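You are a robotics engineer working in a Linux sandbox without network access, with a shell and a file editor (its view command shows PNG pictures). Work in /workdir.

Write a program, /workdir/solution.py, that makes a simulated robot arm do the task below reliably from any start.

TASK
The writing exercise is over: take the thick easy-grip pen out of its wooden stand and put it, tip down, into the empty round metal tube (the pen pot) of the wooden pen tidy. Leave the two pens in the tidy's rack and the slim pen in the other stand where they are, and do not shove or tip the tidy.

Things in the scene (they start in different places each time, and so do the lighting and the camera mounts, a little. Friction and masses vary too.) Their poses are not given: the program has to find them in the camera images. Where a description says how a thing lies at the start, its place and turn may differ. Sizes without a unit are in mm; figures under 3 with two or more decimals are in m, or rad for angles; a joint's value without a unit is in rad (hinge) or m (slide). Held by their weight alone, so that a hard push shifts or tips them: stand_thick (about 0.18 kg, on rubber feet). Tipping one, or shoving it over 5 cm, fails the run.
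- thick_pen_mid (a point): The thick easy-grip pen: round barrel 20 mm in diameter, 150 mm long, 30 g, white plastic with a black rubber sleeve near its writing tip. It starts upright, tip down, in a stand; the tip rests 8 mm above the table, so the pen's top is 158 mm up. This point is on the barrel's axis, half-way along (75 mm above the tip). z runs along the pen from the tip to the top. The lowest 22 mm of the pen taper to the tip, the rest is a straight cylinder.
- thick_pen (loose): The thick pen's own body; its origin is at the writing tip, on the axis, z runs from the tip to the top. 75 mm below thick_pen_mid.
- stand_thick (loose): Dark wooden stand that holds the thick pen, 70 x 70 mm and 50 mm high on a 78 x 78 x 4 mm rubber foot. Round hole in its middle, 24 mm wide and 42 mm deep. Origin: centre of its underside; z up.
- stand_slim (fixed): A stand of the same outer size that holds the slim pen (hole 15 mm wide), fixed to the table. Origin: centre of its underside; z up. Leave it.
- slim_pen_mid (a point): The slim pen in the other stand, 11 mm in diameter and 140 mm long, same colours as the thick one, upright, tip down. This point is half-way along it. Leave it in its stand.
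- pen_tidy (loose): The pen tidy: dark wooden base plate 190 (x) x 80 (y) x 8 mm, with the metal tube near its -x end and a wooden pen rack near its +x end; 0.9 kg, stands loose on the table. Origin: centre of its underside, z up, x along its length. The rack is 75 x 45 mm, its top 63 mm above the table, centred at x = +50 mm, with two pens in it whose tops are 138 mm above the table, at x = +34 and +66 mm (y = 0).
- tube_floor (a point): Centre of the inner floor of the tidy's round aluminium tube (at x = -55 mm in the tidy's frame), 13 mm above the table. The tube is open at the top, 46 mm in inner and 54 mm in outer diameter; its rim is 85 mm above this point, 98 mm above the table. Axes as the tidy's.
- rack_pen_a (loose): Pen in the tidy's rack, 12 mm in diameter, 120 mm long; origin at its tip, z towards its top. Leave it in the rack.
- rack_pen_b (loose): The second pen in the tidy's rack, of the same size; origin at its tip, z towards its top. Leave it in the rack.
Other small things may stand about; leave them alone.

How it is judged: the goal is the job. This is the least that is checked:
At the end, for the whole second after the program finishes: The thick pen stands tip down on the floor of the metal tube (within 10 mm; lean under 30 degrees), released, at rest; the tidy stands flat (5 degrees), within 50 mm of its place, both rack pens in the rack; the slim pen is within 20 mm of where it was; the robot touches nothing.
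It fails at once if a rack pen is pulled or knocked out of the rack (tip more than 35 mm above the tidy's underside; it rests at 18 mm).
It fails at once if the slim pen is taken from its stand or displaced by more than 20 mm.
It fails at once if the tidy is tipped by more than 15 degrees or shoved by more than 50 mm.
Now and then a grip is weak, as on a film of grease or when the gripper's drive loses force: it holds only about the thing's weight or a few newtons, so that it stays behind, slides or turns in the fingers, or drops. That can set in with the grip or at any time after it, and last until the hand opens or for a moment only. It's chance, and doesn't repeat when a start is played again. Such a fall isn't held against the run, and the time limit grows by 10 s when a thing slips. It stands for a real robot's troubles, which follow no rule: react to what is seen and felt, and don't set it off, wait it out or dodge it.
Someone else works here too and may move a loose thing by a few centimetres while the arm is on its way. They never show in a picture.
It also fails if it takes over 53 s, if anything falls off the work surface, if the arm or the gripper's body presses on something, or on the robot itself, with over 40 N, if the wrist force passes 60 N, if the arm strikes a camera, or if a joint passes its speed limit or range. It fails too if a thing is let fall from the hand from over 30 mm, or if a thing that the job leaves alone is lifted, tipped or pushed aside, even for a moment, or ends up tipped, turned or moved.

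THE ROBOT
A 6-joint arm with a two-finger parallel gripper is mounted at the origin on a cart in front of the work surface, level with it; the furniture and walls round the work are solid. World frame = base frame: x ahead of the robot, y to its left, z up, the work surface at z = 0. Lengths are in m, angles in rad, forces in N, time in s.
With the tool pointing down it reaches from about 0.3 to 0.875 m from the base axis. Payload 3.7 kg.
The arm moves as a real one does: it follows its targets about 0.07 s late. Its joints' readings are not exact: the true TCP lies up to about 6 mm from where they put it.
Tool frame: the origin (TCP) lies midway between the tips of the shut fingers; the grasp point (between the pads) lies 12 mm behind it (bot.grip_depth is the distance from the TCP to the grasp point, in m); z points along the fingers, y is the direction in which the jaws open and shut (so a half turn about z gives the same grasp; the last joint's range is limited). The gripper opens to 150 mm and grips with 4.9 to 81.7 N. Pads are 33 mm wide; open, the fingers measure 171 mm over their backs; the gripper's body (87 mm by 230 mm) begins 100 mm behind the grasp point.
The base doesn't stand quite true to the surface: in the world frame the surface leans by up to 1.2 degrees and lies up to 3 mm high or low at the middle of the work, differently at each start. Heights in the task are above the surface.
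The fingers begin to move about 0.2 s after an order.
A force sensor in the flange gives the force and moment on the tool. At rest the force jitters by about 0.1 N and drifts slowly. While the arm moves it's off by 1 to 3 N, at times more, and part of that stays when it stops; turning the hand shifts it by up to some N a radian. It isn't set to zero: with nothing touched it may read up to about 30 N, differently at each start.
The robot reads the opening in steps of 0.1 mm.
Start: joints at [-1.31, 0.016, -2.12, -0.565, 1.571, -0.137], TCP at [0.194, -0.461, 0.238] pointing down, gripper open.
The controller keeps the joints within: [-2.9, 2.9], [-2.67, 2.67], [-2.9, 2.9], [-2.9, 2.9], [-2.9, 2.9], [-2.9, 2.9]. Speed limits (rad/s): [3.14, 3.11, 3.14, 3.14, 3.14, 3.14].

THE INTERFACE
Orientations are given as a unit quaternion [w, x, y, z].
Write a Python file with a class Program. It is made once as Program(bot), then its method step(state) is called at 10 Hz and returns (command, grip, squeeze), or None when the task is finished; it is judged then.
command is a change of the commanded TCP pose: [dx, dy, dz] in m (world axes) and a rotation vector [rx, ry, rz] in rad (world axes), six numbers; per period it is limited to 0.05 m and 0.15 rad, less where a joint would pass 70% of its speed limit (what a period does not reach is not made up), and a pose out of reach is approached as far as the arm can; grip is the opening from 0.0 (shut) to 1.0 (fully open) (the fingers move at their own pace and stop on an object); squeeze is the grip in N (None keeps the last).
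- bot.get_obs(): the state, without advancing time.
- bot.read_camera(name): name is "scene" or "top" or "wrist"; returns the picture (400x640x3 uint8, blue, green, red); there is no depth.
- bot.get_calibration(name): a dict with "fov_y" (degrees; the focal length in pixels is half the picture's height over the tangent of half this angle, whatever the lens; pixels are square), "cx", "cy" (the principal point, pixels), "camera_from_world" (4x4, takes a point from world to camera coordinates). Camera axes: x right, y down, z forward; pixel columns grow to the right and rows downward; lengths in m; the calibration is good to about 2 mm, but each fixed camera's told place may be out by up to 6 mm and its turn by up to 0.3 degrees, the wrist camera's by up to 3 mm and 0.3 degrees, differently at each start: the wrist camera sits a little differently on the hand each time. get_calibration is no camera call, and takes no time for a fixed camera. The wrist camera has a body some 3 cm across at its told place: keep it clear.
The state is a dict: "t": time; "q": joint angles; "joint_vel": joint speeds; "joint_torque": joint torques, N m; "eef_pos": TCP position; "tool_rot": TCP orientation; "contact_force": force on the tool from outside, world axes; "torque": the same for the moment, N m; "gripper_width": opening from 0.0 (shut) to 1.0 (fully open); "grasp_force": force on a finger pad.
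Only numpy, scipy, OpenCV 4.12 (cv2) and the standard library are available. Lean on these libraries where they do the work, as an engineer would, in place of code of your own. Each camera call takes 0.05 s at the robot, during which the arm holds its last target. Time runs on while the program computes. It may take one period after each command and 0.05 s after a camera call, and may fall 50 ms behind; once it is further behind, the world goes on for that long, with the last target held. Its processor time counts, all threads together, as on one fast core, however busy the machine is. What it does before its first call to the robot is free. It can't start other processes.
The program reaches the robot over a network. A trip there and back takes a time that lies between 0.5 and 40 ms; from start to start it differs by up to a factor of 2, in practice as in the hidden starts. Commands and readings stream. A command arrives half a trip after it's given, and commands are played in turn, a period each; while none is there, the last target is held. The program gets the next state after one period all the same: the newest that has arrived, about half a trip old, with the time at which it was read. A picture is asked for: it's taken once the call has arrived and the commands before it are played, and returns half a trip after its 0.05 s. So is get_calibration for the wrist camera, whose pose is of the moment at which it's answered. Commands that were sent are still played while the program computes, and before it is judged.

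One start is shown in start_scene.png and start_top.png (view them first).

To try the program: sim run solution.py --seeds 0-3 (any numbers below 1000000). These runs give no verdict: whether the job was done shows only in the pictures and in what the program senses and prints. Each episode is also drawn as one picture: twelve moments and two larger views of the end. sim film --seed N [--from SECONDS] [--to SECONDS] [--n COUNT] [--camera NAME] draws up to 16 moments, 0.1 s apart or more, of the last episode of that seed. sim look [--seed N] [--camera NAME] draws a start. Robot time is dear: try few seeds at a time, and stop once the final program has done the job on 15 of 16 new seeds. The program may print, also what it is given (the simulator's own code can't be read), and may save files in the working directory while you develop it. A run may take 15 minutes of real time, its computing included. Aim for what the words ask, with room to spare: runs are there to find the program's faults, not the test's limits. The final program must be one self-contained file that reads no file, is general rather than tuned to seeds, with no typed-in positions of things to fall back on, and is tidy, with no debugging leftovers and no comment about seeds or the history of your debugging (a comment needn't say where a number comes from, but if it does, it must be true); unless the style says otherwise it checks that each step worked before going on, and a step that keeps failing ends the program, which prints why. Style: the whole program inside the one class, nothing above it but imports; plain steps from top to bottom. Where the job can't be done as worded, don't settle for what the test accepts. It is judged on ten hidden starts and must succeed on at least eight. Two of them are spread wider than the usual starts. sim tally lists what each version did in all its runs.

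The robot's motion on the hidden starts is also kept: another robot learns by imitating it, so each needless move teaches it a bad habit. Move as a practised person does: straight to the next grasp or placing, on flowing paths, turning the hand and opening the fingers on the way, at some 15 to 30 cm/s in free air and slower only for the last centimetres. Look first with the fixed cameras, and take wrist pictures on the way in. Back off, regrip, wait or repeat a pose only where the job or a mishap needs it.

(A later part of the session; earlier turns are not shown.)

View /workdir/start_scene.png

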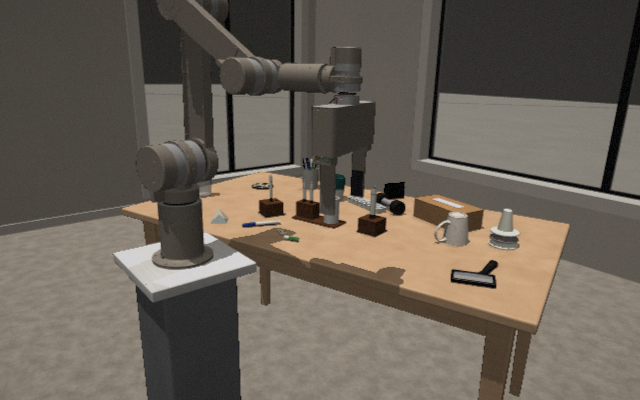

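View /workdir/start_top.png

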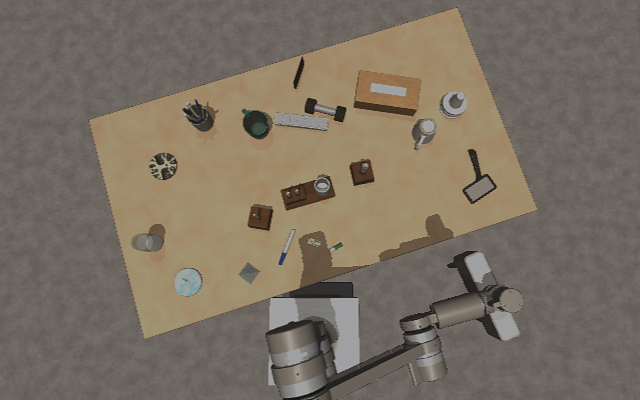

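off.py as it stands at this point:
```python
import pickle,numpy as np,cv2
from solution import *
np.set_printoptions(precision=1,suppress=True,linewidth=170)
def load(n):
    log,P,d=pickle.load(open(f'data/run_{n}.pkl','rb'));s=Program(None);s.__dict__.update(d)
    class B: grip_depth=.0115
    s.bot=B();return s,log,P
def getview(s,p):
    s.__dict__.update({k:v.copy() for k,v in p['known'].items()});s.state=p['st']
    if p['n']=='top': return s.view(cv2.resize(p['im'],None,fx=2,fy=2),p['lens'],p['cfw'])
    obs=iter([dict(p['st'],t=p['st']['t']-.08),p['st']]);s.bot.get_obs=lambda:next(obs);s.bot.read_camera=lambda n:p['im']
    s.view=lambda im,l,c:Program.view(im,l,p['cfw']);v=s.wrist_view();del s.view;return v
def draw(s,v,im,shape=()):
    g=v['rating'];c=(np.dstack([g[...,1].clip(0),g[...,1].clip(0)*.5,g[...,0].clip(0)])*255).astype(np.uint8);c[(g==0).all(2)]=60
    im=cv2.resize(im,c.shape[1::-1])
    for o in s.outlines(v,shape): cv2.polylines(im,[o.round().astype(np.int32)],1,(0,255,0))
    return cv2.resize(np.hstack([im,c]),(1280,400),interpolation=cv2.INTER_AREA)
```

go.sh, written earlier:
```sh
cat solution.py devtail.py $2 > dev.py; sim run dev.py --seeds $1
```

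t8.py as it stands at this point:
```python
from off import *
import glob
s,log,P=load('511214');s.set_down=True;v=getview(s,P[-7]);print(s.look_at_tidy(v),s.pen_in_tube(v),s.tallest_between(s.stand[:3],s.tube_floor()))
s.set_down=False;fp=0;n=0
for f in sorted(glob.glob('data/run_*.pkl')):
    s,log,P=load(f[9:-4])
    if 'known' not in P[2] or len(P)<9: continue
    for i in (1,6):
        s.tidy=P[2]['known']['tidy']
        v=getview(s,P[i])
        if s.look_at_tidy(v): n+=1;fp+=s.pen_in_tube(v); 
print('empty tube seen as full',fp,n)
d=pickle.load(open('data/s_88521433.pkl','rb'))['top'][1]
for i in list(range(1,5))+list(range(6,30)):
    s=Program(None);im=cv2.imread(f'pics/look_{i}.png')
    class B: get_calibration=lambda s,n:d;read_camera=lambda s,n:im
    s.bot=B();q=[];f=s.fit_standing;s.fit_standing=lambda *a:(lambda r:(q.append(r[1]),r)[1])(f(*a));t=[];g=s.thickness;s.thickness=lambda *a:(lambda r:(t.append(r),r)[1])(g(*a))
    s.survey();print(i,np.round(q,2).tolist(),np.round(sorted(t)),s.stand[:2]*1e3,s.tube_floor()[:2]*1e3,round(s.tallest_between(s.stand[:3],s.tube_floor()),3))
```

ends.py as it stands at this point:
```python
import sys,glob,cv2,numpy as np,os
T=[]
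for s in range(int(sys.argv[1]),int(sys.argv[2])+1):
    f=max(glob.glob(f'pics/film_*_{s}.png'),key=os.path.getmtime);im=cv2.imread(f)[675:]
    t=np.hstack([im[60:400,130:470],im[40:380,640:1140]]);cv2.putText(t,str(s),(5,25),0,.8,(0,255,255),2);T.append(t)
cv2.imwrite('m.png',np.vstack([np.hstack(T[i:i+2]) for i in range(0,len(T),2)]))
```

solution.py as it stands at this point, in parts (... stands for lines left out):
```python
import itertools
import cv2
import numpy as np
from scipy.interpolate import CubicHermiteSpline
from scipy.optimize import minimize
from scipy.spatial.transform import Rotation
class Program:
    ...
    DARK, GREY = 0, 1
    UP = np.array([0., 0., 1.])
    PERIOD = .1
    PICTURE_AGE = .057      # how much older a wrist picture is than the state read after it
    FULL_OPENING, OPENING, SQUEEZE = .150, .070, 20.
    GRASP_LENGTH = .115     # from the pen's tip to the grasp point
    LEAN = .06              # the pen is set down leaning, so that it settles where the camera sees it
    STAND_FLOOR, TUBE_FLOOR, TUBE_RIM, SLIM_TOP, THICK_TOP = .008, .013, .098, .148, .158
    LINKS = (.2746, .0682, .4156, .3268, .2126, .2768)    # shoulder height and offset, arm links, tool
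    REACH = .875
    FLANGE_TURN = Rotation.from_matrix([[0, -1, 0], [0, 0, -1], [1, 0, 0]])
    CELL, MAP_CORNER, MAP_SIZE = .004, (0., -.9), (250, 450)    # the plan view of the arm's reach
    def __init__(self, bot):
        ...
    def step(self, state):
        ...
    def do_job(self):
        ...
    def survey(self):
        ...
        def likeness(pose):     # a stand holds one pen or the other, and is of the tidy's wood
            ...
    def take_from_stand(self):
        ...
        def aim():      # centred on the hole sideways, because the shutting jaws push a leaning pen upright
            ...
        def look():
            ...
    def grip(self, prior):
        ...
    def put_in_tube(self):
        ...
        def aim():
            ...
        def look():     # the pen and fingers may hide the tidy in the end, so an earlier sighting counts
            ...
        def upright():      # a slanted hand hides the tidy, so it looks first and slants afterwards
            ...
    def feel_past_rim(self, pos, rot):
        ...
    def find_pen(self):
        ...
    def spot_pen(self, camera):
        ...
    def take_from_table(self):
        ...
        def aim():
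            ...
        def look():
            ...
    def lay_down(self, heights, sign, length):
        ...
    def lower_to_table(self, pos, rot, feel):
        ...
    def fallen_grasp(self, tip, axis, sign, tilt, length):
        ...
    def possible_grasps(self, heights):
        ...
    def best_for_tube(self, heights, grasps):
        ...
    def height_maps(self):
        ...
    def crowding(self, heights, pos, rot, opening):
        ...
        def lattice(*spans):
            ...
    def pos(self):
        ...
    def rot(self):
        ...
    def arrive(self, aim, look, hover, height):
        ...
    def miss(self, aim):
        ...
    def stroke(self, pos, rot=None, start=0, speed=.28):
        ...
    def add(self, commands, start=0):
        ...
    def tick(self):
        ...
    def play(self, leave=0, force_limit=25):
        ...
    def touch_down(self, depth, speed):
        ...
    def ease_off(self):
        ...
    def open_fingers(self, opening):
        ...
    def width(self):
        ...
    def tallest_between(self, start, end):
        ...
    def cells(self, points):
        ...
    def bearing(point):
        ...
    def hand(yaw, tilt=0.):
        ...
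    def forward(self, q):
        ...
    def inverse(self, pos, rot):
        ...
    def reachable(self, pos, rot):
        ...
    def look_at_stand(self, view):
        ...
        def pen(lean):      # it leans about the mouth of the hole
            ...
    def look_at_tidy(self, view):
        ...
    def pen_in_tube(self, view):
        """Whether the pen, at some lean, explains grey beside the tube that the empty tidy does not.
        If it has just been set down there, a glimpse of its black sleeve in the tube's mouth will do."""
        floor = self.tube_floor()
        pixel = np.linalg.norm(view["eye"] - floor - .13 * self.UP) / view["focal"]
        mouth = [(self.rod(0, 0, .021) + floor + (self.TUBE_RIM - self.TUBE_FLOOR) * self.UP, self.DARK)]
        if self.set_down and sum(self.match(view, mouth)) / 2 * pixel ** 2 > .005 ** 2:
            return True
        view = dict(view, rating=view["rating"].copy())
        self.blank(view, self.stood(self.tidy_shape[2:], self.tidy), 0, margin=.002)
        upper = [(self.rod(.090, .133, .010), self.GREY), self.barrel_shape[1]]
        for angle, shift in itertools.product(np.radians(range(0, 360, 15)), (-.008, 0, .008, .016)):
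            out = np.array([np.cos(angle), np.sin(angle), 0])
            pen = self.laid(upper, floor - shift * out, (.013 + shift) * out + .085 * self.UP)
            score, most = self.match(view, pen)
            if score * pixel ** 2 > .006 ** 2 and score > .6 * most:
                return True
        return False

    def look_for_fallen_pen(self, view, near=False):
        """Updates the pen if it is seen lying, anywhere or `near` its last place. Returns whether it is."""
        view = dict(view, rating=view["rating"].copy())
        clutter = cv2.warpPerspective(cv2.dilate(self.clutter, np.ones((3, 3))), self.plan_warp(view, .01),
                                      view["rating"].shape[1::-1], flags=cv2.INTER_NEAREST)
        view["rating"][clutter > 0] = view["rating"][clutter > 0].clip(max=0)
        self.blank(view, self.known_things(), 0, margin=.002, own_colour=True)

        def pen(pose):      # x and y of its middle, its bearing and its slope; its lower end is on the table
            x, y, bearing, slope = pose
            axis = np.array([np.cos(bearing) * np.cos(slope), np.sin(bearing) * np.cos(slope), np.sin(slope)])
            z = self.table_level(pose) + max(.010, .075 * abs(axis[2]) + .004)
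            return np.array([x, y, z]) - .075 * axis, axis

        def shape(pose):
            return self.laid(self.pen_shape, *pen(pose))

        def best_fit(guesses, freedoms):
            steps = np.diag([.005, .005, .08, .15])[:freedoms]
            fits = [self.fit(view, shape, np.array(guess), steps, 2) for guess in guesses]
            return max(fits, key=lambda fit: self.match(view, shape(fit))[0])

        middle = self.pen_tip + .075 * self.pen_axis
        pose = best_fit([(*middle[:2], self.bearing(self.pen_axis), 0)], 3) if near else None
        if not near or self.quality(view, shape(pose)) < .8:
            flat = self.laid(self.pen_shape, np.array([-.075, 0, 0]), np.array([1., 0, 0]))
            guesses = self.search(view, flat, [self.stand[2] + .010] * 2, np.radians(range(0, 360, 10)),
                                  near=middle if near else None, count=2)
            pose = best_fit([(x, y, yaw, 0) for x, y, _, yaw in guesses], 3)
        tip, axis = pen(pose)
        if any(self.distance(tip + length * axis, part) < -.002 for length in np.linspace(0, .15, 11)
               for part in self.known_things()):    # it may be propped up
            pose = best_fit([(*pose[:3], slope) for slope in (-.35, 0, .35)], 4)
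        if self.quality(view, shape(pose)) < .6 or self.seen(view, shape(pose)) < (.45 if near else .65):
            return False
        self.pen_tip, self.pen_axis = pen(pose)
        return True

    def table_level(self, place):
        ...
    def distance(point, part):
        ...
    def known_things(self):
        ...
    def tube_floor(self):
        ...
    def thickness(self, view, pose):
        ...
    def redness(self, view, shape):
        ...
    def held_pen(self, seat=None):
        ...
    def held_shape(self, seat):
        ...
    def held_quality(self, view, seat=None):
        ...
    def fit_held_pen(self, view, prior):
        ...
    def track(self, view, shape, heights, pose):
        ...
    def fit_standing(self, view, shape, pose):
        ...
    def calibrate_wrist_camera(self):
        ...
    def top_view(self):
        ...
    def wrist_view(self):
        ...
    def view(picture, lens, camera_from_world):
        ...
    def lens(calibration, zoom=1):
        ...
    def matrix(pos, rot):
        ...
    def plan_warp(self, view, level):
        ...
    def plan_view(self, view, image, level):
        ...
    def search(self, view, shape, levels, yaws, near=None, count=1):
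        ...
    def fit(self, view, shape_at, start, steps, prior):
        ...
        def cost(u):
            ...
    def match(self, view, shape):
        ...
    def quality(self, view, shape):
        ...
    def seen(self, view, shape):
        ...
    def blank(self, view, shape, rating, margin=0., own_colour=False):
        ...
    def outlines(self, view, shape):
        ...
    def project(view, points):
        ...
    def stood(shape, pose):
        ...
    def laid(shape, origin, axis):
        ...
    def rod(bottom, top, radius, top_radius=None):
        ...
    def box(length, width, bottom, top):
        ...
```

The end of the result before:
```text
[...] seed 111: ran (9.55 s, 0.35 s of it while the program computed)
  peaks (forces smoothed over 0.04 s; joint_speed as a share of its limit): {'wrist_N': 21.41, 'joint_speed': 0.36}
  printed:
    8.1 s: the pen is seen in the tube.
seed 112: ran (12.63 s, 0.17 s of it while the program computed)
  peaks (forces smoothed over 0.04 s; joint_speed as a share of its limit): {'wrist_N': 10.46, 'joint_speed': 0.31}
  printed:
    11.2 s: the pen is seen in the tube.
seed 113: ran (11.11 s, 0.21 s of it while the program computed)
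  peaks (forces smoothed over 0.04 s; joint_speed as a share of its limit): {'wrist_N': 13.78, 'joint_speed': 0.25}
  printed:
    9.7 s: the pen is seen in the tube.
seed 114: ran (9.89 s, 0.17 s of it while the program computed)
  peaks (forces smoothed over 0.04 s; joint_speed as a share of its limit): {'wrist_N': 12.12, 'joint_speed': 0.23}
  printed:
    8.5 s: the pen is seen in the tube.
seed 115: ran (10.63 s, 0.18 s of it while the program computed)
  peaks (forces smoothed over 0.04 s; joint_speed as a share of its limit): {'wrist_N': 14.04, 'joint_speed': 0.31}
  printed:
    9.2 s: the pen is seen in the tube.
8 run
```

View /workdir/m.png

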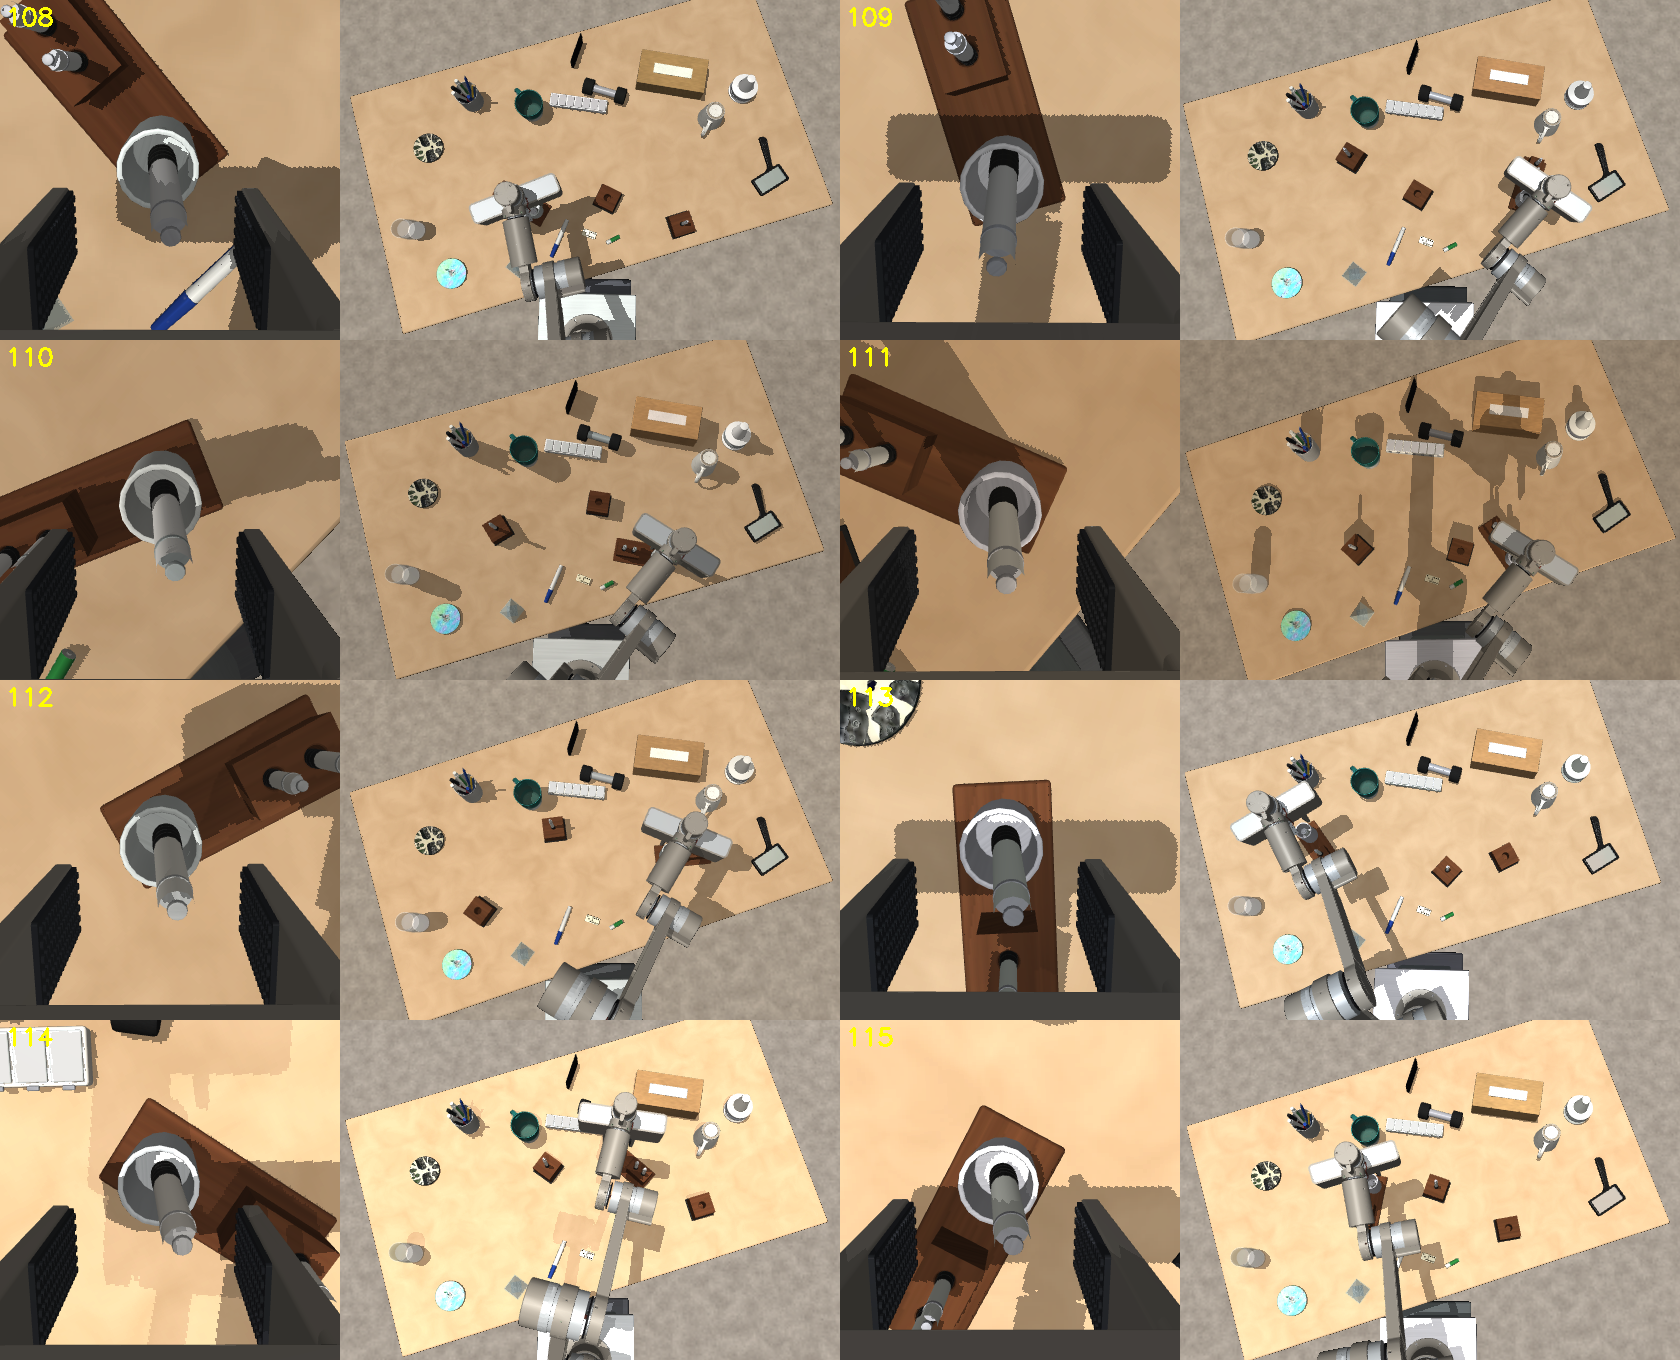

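```bash
cd /workdir; python3 ends.py 24 27; sim tally | tail -40; head -9 solution.py; grep -n "seed\|debug\|open(" solution.py; wc -l solution.py
```

View /workdir/m.png

```text
versions 1-4: 19 runs
version 5, dev.py: 4 runs, on seeds 5-6,9-10; peak wrist force 18 N, highest fall 0 mm, largest shift of a thing to be left alone 1 mm
version 6, dev.py: 3 runs, on seeds 12-14; peak wrist force 52 N, highest fall 149 mm, largest shift of a thing to be left alone 0 mm
version 7, dev.py: 3 runs, on seeds 12-14; peak wrist force 23 N, highest fall 141 mm, largest shift of a thing to be left alone 0 mm
version 8, dev.py: 4 runs, on seeds 13-16; peak wrist force 22 N, highest fall 169 mm, largest shift of a thing to be left alone 0 mm
version 9, dev.py: 4 runs, on seeds 16-19; peak wrist force 27 N, highest fall 140 mm, largest shift of a thing to be left alone 2 mm
version 10, dev.py: 1 runs, on seeds 20; peak wrist force 11 N, highest fall 0 mm, largest shift of a thing to be left alone 0 mm
version 11, dev.py: 1 runs, on seeds 21; peak wrist force 14 N, highest fall 1 mm, largest shift of a thing to be left alone 0 mm
version 12, dev.py: 2 runs, on seeds 22-23; peak wrist force 38 N, highest fall 102 mm, largest shift of a thing to be left alone 19 mm
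version 13, dev.py: 2 runs, on seeds 23-24; peak wrist force 30 N, highest fall 165 mm, largest shift of a thing to be left alone 0 mm
version 14, solution.py as it stands: 16 runs, on seeds 100-115; peak wrist force 21 N, highest fall 0 mm, largest shift of a thing to be left alone 0 mm
version 15, dev.py: 2 runs, on seeds 25-26; peak wrist force 30 N, highest fall 140 mm, largest shift of a thing to be left alone 0 mm
version 16, dev.py: 1 runs, on seeds 27; peak wrist force 19 N, highest fall 2 mm, largest shift of a thing to be left alone 0 mm
import itertools

import cv2
import numpy as np
from scipy.interpolate import CubicHermiteSpline
from scipy.optimize import minimize
from scipy.spatial.transform import Rotation


937 solution.py
```

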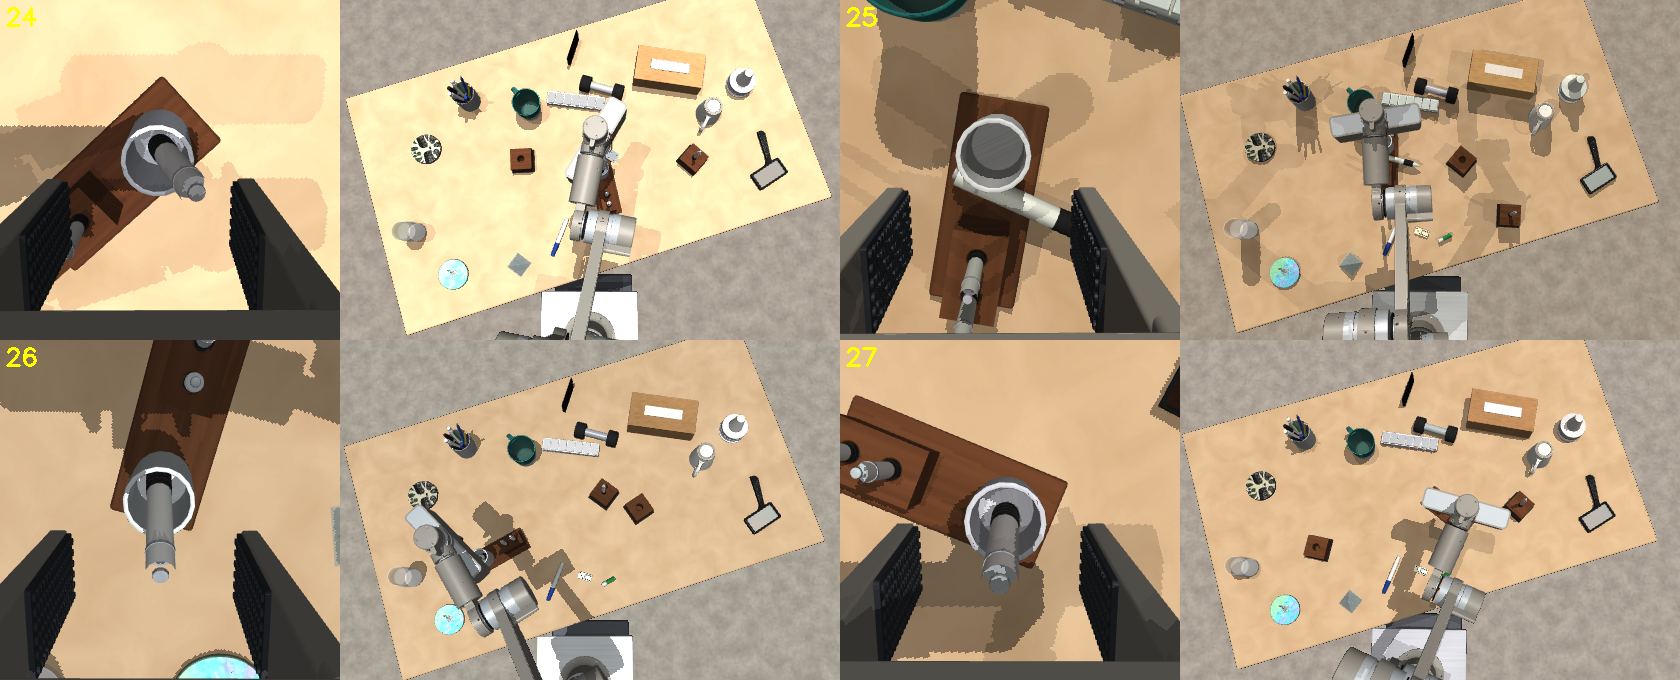

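```bash
cd /workdir; python3 - <<'E'
s=open('solution.py').read()
def rep(a,b):
    global s
    assert s.count(a)==1,a
    s=s.replace(a,b)
def between(a,b,new):
    global s
    i=s.index(a);j=s.index(b,i);s=s[:i]+new+s[j:]
between('''        upper = [(self.rod(.090''','''    def look_for_fallen_pen''','''        upper = [(self.rod(.090, .133, .010), self.GREY), self.barrel_shape[1]]
        around = [(self.rod(0, 0, .07) + floor + .11 * self.UP, self.GREY)]
        outward = [np.array([np.cos(angle), np.sin(angle), 0]) for angle in np.radians(range(0, 360, 10))]
        score, most = max(self.match(view, self.laid(upper, floor - shift * out, (.013 + shift) * out + .085 * self.UP))
                          for out in outward for shift in (-.008, -.004, 0, .004, .008, .012, .016, .020))
        all_grey = sum(self.match(view, around)) / 2      # a pen lying by the tube leaves much of this unexplained
        return score * pixel ** 2 > .006 ** 2 and score > .6 * most and (self.set_down or score > .5 * all_grey)

''')
rep('''        self.blank(view, self.stood(self.tidy_shape[2:], self.tidy), 0, margin=.002)
''','''        self.blank(view, [part for part in self.known_things() if part[1] == self.GREY], 0, margin=.002)
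''')
open('solution.py','w').write(s)
E
cat > t10.py <<'E'
from off import *
import glob,os
I=[]
for f in sorted(glob.glob('data/run_*.pkl'),key=os.path.getmtime):
    s,log,P=load(f[9:-4])
    if 'known' not in P[2] or len(P)<9: continue
    p=[p for p in P if p['n']=='wrist'][-5];v=getview(s,p);r=[]
    if not s.look_at_tidy(v): print(f,'no tidy');continue
    for s.set_down in (True,False): r.append(bool(s.pen_in_tube(v)))
    s.set_down=False
    print(f,round(p['st']['t'],1),r,'' if r[1] else ('fallen',s.look_for_fallen_pen(v),s.pen_axis*100))
    if not r[1] or p['st']['t']<8: im=p['im'].copy();cv2.putText(im,f[9:-4]+str(r),(5,25),0,.8,(0,255,255),2);I.append(cv2.resize(im,(480,300)))
I+=[I[0]*0]*(-len(I)%3);cv2.imwrite('m.png',np.vstack([np.hstack(I[i:i+3]) for i in range(0,len(I),3)]))
E
python3 t10.py
```

View /workdir/m.png

```text
data/run_608259.pkl 8.8 [True, True] 
data/run_600346.pkl 8.9 [True, True] 
data/run_591239.pkl 8.4 [True, True] 
data/run_489323.pkl 8.4 [True, True] 
data/run_416230.pkl 23.4 [True, False] ('fallen', False, array([-46.9,  88.3,   0. ]))
data/run_436347.pkl 7.4 [True, False] ('fallen', False, array([  0.8,   0.9, 100. ]))
data/run_475066.pkl 21.0 [True, True] 
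data/run_511024.pkl 24.2 [True, True] 
data/run_567080.pkl 8.6 [False, False] ('fallen', True, array([-44.4, -89.6,   0. ]))
data/run_564295.pkl 14.5 [True, True] 
data/run_558032.pkl 20.4 [True, True] 
data/run_639109.pkl 24.1 [False, False] ('fallen', False, array([-17.3, -98.5,   0. ]))
data/run_641105.pkl 12.4 [True, True] 
data/run_483178.pkl 13.6 [True, True] 
data/run_511291.pkl 7.1 [False, False] ('fallen', False, array([  0.9,   2.1, 100. ]))
data/run_504225.pkl 40.3 [False, False] ('fallen', False, array([  -1., -100.,    0.]))
data/run_583340.pkl 36.0 [True, True] 
data/run_511214.pkl 36.1 [True, False] ('fallen', False, array([ 89.3, -45. ,   0. ]))
data/run_402298.pkl 6.5 [False, False] ('fallen', False, array([  1.5,   2.6, 100. ]))
data/run_618061.pkl 37.3 [True, True] 
data/run_576339.pkl 13.8 [True, True]
```

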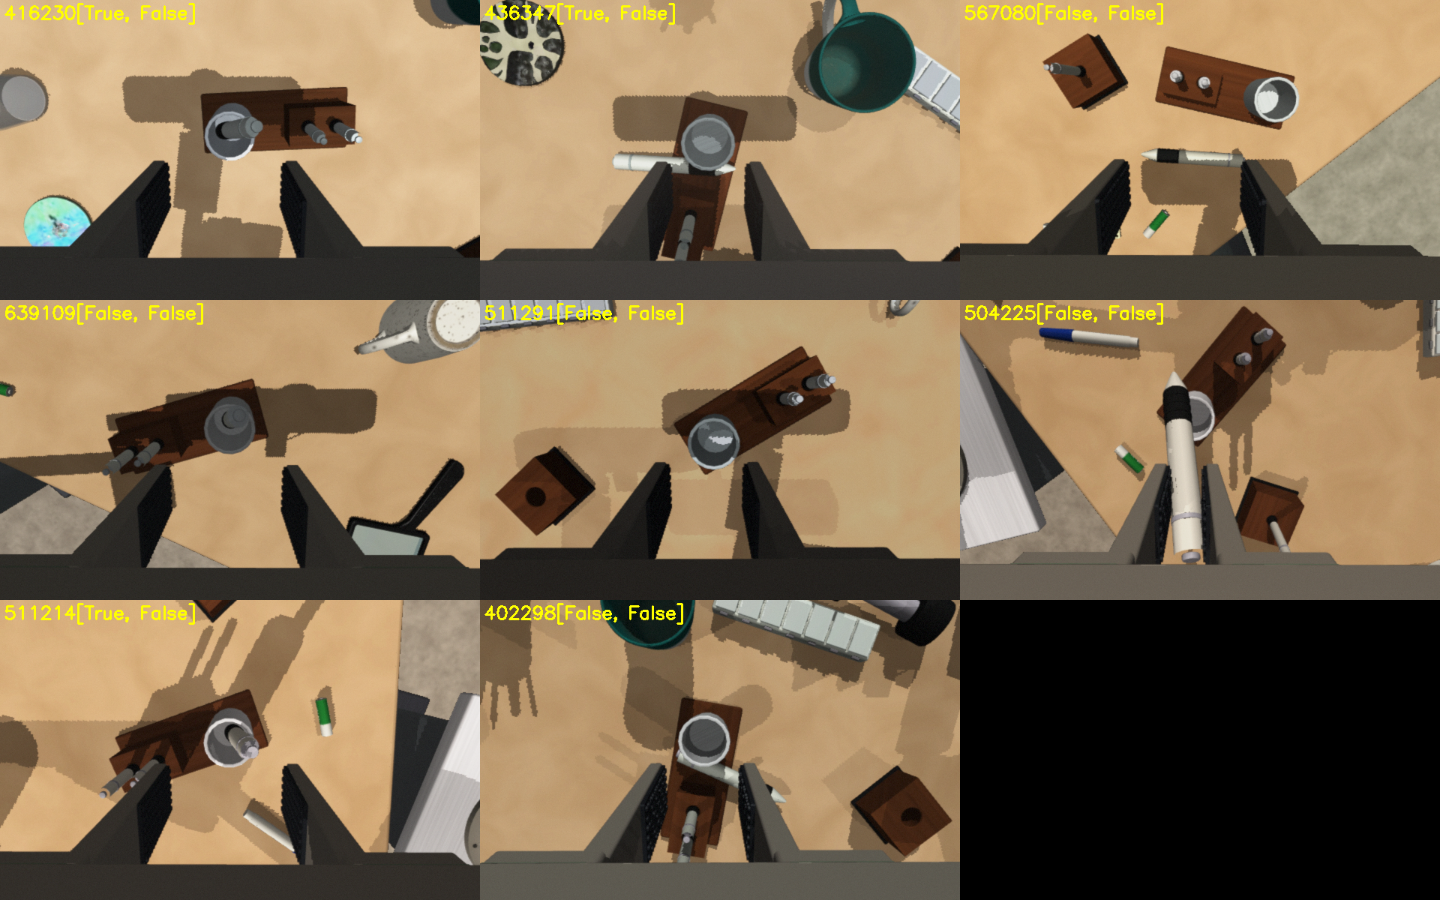

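```bash
cd /workdir; python3 -c "
from off import *
for n in('402298','436347'):
  s,log,P=load(n);w=np.array([l['gripper_width']*150 for l in log]);a=np.argmax(w<20);print(n,np.argmax(w[a:]>21),w[a:].round())
"; for k in "25 15" "13 18"; do set -- $k; sed "s/s.at=rng.integers.*; print/s.at=$2; print/" drop.py > fix.py; sh go.sh $1 fix.py | grep -v thickness; done
```

```text
402298 15 [20. 20. 20. 20. 20. 20. 20. 20. 20. 20. 20. 20. 20. 20. 20. 25. 26. 11.  1.  0.  6. 22. 40. 70. 70. 70.]
436347 20 [20. 20. 20. 20. 20. 20. 20. 20. 20. 20. 20. 20. 20. 20. 20. 20. 20. 20. 20. 20. 26. 19.  4.  0.  0.  0.  0.  8. 24. 41. 70. 70. 70.]
seed 25: ran (42.29 s, 1.9 s of it while the program computed)
  peaks (forces smoothed over 0.04 s; joint_speed as a share of its limit): {'wrist_N': 33.34, 'joint_speed': 0.36}
  printed:
    2.0 stand [ 1.6 -2.4 -5.1] z -6.0 q 0.98 seen 0.86
    2.6 stand [-0.  -0.2 -1.1] z -7.1 q 0.99 seen 0.84
    3.3 stand [0.2 1.1 0.5] z -6.6 q 0.99 seen 0.83
        seat [ -0.  114.4   0.4] -> [  1.5 111.9  -0.2] w 19.5 f 20.0
    drop tick 15
    5.4 tidy  [ 7.5 -2.1 -6.2] z -6.0 q 0.91 seen 0.76
    5.8 tidy  [ 0.2 -1.8 -1.6] z -7.6 q 0.94 seen 0.51
    6.3 s: the pen has slipped out.
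    6.9 tidy  [-0.4  2.3 -2.5] z -10.1 q 0.86 seen 0.80
    6.9 stand [ 2.2 -3.8  3.9] z -2.7 q 0.99 seen 0.76
    6.9 stand not seen 0.00
    6.9 fallen False [ 589.2 -134.6  121.4] [61.9 88.3] q -0.04 seen 0.29
    10.5 tidy  [-5.   3.1 -0.3] z -10.4 q 0.82 seen 0.97
    10.5 stand [-5.1  5.2 -0.1] z -2.7 q 0.94 seen 1.00
    10.5 stand [ 0.4  1.7 -0.9] z -0.3 q 0.86 seen 1.01
    10.5 fallen True [585.   80.7   2.5] [103.2   0.3] q 0.87 seen 1.03
    11.1 fallen True [584.8  79.8   2.5] [101.  -11.9] q 0.88 seen 1.03
    11.1 s: the pen is seen on the table.
    grasp 14 [-3.6 -1.   0.  40.  50. ] None
    13.3 fallen False [584.8  79.8   2.5] [101.  -11.9] q 0.63 seen 0.06
    14.6 fallen True [588.3  82.5  12.5] [104.    7.8] q 0.98 seen 0.90
    15.2 fallen True [587.7  82.2  16.1] [103.7   9.5] q 0.98 seen 0.76
    touch True [-0.6  0.4  0.8  0.7  0.1  0.4  0.5  0.2 23.1 30.   5.8] tip-floor [606.6   5.5  -2.6]
        seat [ -6.8  41.  -80.5] -> [ -5.9  38.2 -80.3] w 19.7 f 20.0
    touch True [ 3.3  3.6  3.9  3.8  3.2  3.4  4.4  4.5  5.7 22.9 30.2 11.4] tip-floor [-125.6  125.8    2.7]
    24.8 tidy  [ 8.8 -7.1 -1. ] z -11.4 q 0.97 seen 0.35
    24.8 stand not seen 0.00
    24.8 stand not seen 0.00
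    24.8 fallen True [451.3 351.3   1.5] [120.2   0. ] q 0.99 seen 0.95
    25.2 fallen True [452.1 351.6   1.5] [119.9   0. ] q 0.99 seen 0.96
    25.2 s: the pen is seen on the table.
    grasp 34 [ -4.5  -1.   40.  120.   50. ] 300
    27.1 fallen True [455.7 347.9   1.5] [120.3   0. ] q 0.99 seen 0.82
    27.6 fallen True [454.9 348.7   1.5] [120.1   0. ] q 0.99 seen 0.82
    touch True [-0.3  0.2  0.8  0.8  0.5  0.7  1.5 12.6 18.7  9.3] tip-floor [458.9 342.4   9. ]
    32.2 tidy  [-0.5  1.3 -0.5] z -11.9 q 0.89 seen 0.67
    32.7 tidy  [-1.6  2.7  2.2] z -9.7 q 0.88 seen 0.69
    touch False [-0.4  0.9  0.5  0.8  0.3 -0.4  0.9  1.   0.3  0.9 -0.1  0.2  0.3  0.1  0.3] tip-floor [ 0.1 -0.1 58. ]
    touch True [-1.1  0.1  1.   0.8  0.9  0.   0.7  0.9 10.9 14.8  7.9] tip-floor [ 1.1 -0.   0.9]
    40.2 tidy  [-1.5 -0.2  2.6] z -7.1 q 0.89 seen 0.70
    40.2 s: the pen is seen in the tube.
    log 402297 cpu [1.09, 0.18, 0.14, 0.17, 0.14, 0.16, 1.03, 1.17, 0.74, 0.39, 0.49, 0.63, 0.47, 0.7, 0.61, 0.15, 0.12, 0.12, 0.15, 0.21, 0.19]
seed 25 drawn, picture: /workdir/pics/film_63_25.png
1 run
seed 13: ran (38.16 s, 2.06 s of it while the program computed)
  peaks (forces smoothed over 0.04 s; joint_speed as a share of its limit): {'wrist_N': 31.89, 'joint_speed': 0.41}
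  printed:
    2.1 stand [-8.1 -8.  -2.2] z -5.0 q 0.98 seen 0.86
    2.7 stand [0.6 0.8 0.7] z -4.3 q 0.99 seen 0.85
    3.2 stand [ 0.8  1.7 -0.1] z -4.4 q 0.99 seen 0.83
        seat [  0.  115.1   0.6] -> [  1.2 112.    0.7] w 19.5 f 20.0
    drop tick 18
    5.8 tidy  [-2.6 -6.5 -5.3] z -4.1 q 0.93 seen 0.83
        seat [  1.2 112.    0.7] -> [  1.7 143.6   1.2] w 26.1 f 0.0
    6.2 tidy  [ 0.8 -3.2 -0.1] z -4.1 q 0.96 seen 0.51
    6.5 s: the pen has slipped out.
    7.0 tidy  [-0.3  2.5  1. ] z -3.1 q 0.83 seen 0.81
    7.0 stand not seen 0.00
    7.0 stand not seen 0.00
    7.0 fallen False [594.4 -83.3 123.6] [35.2 89.1] q 0.00 seen 0.00
    10.8 tidy  [ 3.9  8.9 -4.2] z -7.2 q 0.76 seen 0.96
    10.8 stand [ 7.5  5.8 -2.3] z -6.7 q 0.90 seen 1.01
    10.8 stand [ 0.4  0.  -1.6] z -4.4 q 0.91 seen 0.99
    10.8 fallen True [553.3 356.2  32.5] [123.3  17.3] q 0.86 seen 1.04
    11.3 fallen True [552.5 355.7  37. ] [124.3  19.6] q 0.87 seen 1.02
    11.3 s: the pen is seen on the table.
    grasp 10 [  2.5   1.   50.  120.   50. ] 45
    14.6 fallen False [552.5 355.7  37. ] [124.3  19.6] q 0.00 seen 0.00
    15.8 fallen True [564.4 339.8  -0.4] [119.   -5.4] q 0.88 seen 1.03
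    16.5 fallen True [562.4 336.8   0.3] [119.8  -6.8] q 0.84 seen 1.03
    17.1 fallen True [562.4 339.3   1.1] [119.2  -8.3] q 0.81 seen 1.02
    17.9 s: the hand has met something.
    20.5 tidy  [ -2.8 -10.8   3.5] z -3.7 q 0.77 seen 0.76
    20.5 stand not seen 0.00
    20.5 stand not seen 0.00
    20.5 fallen True [554.5 352.3   7.8] [119.4 -14.9] q 0.94 seen 1.02
    21.0 fallen True [554.8 351.8   6.7] [119.4 -12.8] q 0.94 seen 1.03
    21.0 s: the pen is seen on the table.
    grasp 8 [  2.9   1.   40.  120.   50. ] 75
    23.1 fallen True [560.3 344.2   2.9] [119.6  -5.3] q 0.89 seen 1.03
    23.7 fallen True [560.1 343.4   3. ] [119.4  -5.4] q 0.86 seen 1.02
    touch True [ 3.7  3.9  4.2  4.5  4.3  9.7 15.2  4.7] tip-floor [564.5 336.6  11.6]
        seat [ 18.  117.7  55.4] -> [ 17.7 124.8  55.5] w 19.7 f 20.0
    27.6 tidy  [0.5 2.5 6.3] z 2.6 q 0.89 seen 0.70
    28.4 tidy  [ 0.7 -0.1  1.6] z 4.2 q 0.87 seen 0.89
    touch False [-2.2 -0.7 -0.7 -1.1 -1.2 -0.8 -0.6 -0.8 -1.3 -0.3 -0.9 -1.  -0.1 -1.1  0.1] tip-floor [ 0.1 -0.5 58.2]
    touch False [-2.  -1.4 -0.7 -0.1 -0.8 -0.1 -0.5 -0.2 -0.7 -0.5 -0.8 -0.6 -0.4 -0.7] tip-floor [  0.2  -0.4 -11.5]
    36.1 tidy  [-0.1 -2.2 -3.9] z 0.2 q 0.90 seen 0.74
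    36.1 s: the pen is seen in the tube.
    log 436347 cpu [1.03, 0.16, 0.13, 0.12, 0.11, 0.17, 0.18, 0.72, 1.2, 1.11, 0.62, 0.56, 0.51, 0.57, 1.27, 0.69, 0.52, 0.46, 0.12, 0.16, 0.17]
seed 13 drawn, picture: /workdir/pics/film_64_13.png
1 run
```

```bash
cd /workdir; awk 'length>120' solution.py; sim run solution.py --seeds 200-207 | grep -v "drawn\|printed"; sim run solution.py --seeds 208-215 | grep -v "drawn\|printed"; python3 - <<'E'
import glob,cv2,numpy as np,os
T=[]
for s in list(range(200,216))+[13,25]:
    f=max(glob.glob(f'pics/film_*_{s}.png'),key=os.path.getmtime);im=cv2.imread(f)[675:]
    t=cv2.resize(np.hstack([im[60:400,130:470],im[40:380,640:1140]]),None,fx=.75,fy=.75,interpolation=cv2.INTER_AREA);cv2.putText(t,str(s),(5,25),0,.8,(0,255,255),2);T.append(t)
cv2.imwrite('m.png',np.vstack([np.hstack(T[i:i+3]) for i in range(0,18,3)]))
E
sim tally | tail -6
```

View /workdir/m.png

```text
seed 200: ran (12.72 s, 0.42 s of it while the program computed)
  peaks (forces smoothed over 0.04 s; joint_speed as a share of its limit): {'wrist_N': 11.44, 'joint_speed': 0.24}
    11.3 s: the pen is seen in the tube.
seed 201: ran (11.47 s, 0.24 s of it while the program computed)
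  peaks (forces smoothed over 0.04 s; joint_speed as a share of its limit): {'wrist_N': 14.73, 'joint_speed': 0.27}
    10.1 s: the pen is seen in the tube.
seed 202: ran (10.7 s, 0.33 s of it while the program computed)
  peaks (forces smoothed over 0.04 s; joint_speed as a share of its limit): {'wrist_N': 17.03, 'joint_speed': 0.24}
    9.3 s: the pen is seen in the tube.
seed 203: ran (10.84 s, 0.12 s of it while the program computed)
  peaks (forces smoothed over 0.04 s; joint_speed as a share of its limit): {'wrist_N': 10.23, 'joint_speed': 0.25}
    9.5 s: the pen is seen in the tube.
seed 204: ran (10.06 s, 0.28 s of it while the program computed)
  peaks (forces smoothed over 0.04 s; joint_speed as a share of its limit): {'wrist_N': 17.4, 'joint_speed': 0.24}
    8.7 s: the pen is seen in the tube.
seed 205: ran (10.85 s, 0.33 s of it while the program computed)
  peaks (forces smoothed over 0.04 s; joint_speed as a share of its limit): {'wrist_N': 15.49, 'joint_speed': 0.24}
    9.5 s: the pen is seen in the tube.
seed 206: ran (10.22 s, 0.23 s of it while the program computed)
  peaks (forces smoothed over 0.04 s; joint_speed as a share of its limit): {'wrist_N': 21.25, 'joint_speed': 0.28}
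    8.8 s: the pen is seen in the tube.
seed 207: ran (10.86 s, 0.18 s of it while the program computed)
  peaks (forces smoothed over 0.04 s; joint_speed as a share of its limit): {'wrist_N': 10.6, 'joint_speed': 0.24}
    9.5 s: the pen is seen in the tube.
8 run
seed 208: ran (10.96 s, 0.33 s of it while the program computed)
  peaks (forces smoothed over 0.04 s; joint_speed as a share of its limit): {'wrist_N': 18.26, 'joint_speed': 0.24}
    9.6 s: the pen is seen in the tube.
seed 209: ran (10.96 s, 0.29 s of it while the program computed)
  peaks (forces smoothed over 0.04 s; joint_speed as a share of its limit): {'wrist_N': 16.39, 'joint_speed': 0.26}
    9.6 s: the pen is seen in the tube.
seed 210: ran (9.52 s, 0.23 s of it while the program computed)
  peaks (forces smoothed over 0.04 s; joint_speed as a share of its limit): {'wrist_N': 11.94, 'joint_speed': 0.28}
    8.1 s: the pen is seen in the tube.
seed 211: ran (12.68 s, 0.37 s of it while the program computed)
  peaks (forces smoothed over 0.04 s; joint_speed as a share of its limit): {'wrist_N': 11.42, 'joint_speed': 0.25}
    11.3 s: the pen is seen in the tube.
seed 212: ran (10.67 s, 0.32 s of it while the program computed)
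  peaks (forces smoothed over 0.04 s; joint_speed as a share of its limit): {'wrist_N': 18.97, 'joint_speed': 0.25}
    9.3 s: the pen is seen in the tube.
seed 213: ran (11.52 s, 0.21 s of it while the program computed)
  peaks (forces smoothed over 0.04 s; joint_speed as a share of its limit): {'wrist_N': 11.87, 'joint_speed': 0.26}
    10.1 s: the pen is seen in the tube.
seed 214: ran (10.08 s, 0.37 s of it while the program computed)
  peaks (forces smoothed over 0.04 s; joint_speed as a share of its limit): {'wrist_N': 19.38, 'joint_speed': 0.34}
    8.7 s: the pen is seen in the tube.
seed 215: ran (11.83 s, 0.22 s of it while the program computed)
  peaks (forces smoothed over 0.04 s; joint_speed as a share of its limit): {'wrist_N': 16.6, 'joint_speed': 0.32}
    10.4 s: the pen is seen in the tube.
8 run
version 14, solution.py: 16 runs, on seeds 100-115; peak wrist force 21 N, highest fall 0 mm, largest shift of a thing to be left alone 0 mm
version 15, dev.py: 2 runs, on seeds 25-26; peak wrist force 30 N, highest fall 140 mm, largest shift of a thing to be left alone 0 mm
version 16, dev.py: 1 runs, on seeds 27; peak wrist force 19 N, highest fall 2 mm, largest shift of a thing to be left alone 0 mm
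version 17, dev.py: 1 runs, on seeds 25; peak wrist force 33 N, highest fall 87 mm, largest shift of a thing to be left alone 1 mm
version 18, dev.py: 1 runs, on seeds 13; peak wrist force 32 N, highest fall 102 mm, largest shift of a thing to be left alone 3 mm
version 19, solution.py as it stands: 16 runs, on seeds 200-215; peak wrist force 21 N, highest fall 0 mm, largest shift of a thing to be left alone 0 mm
```

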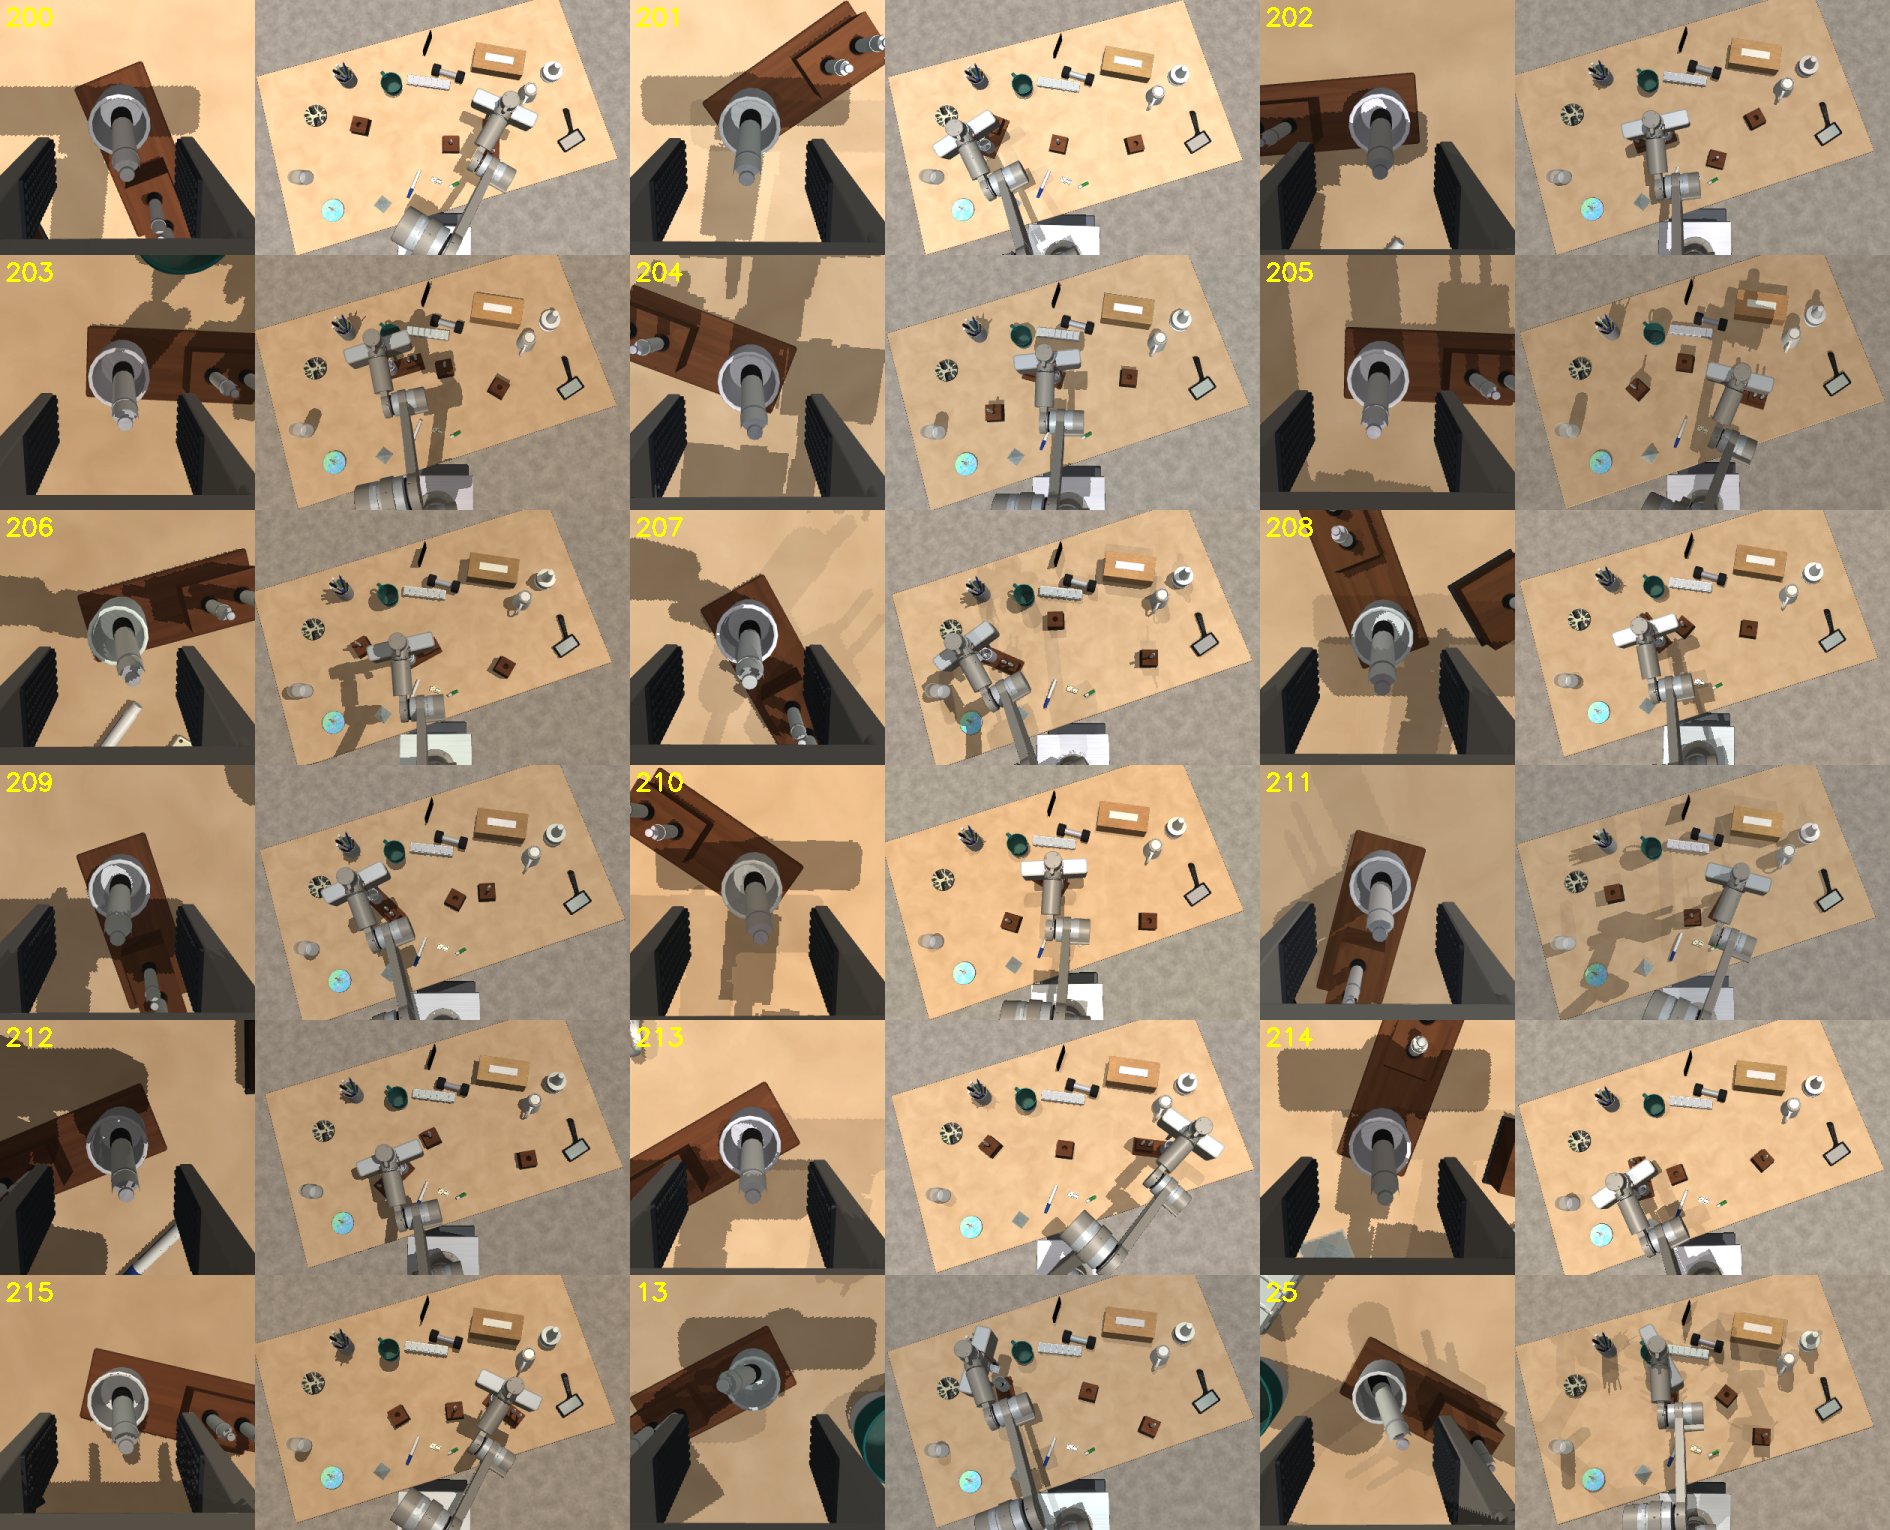

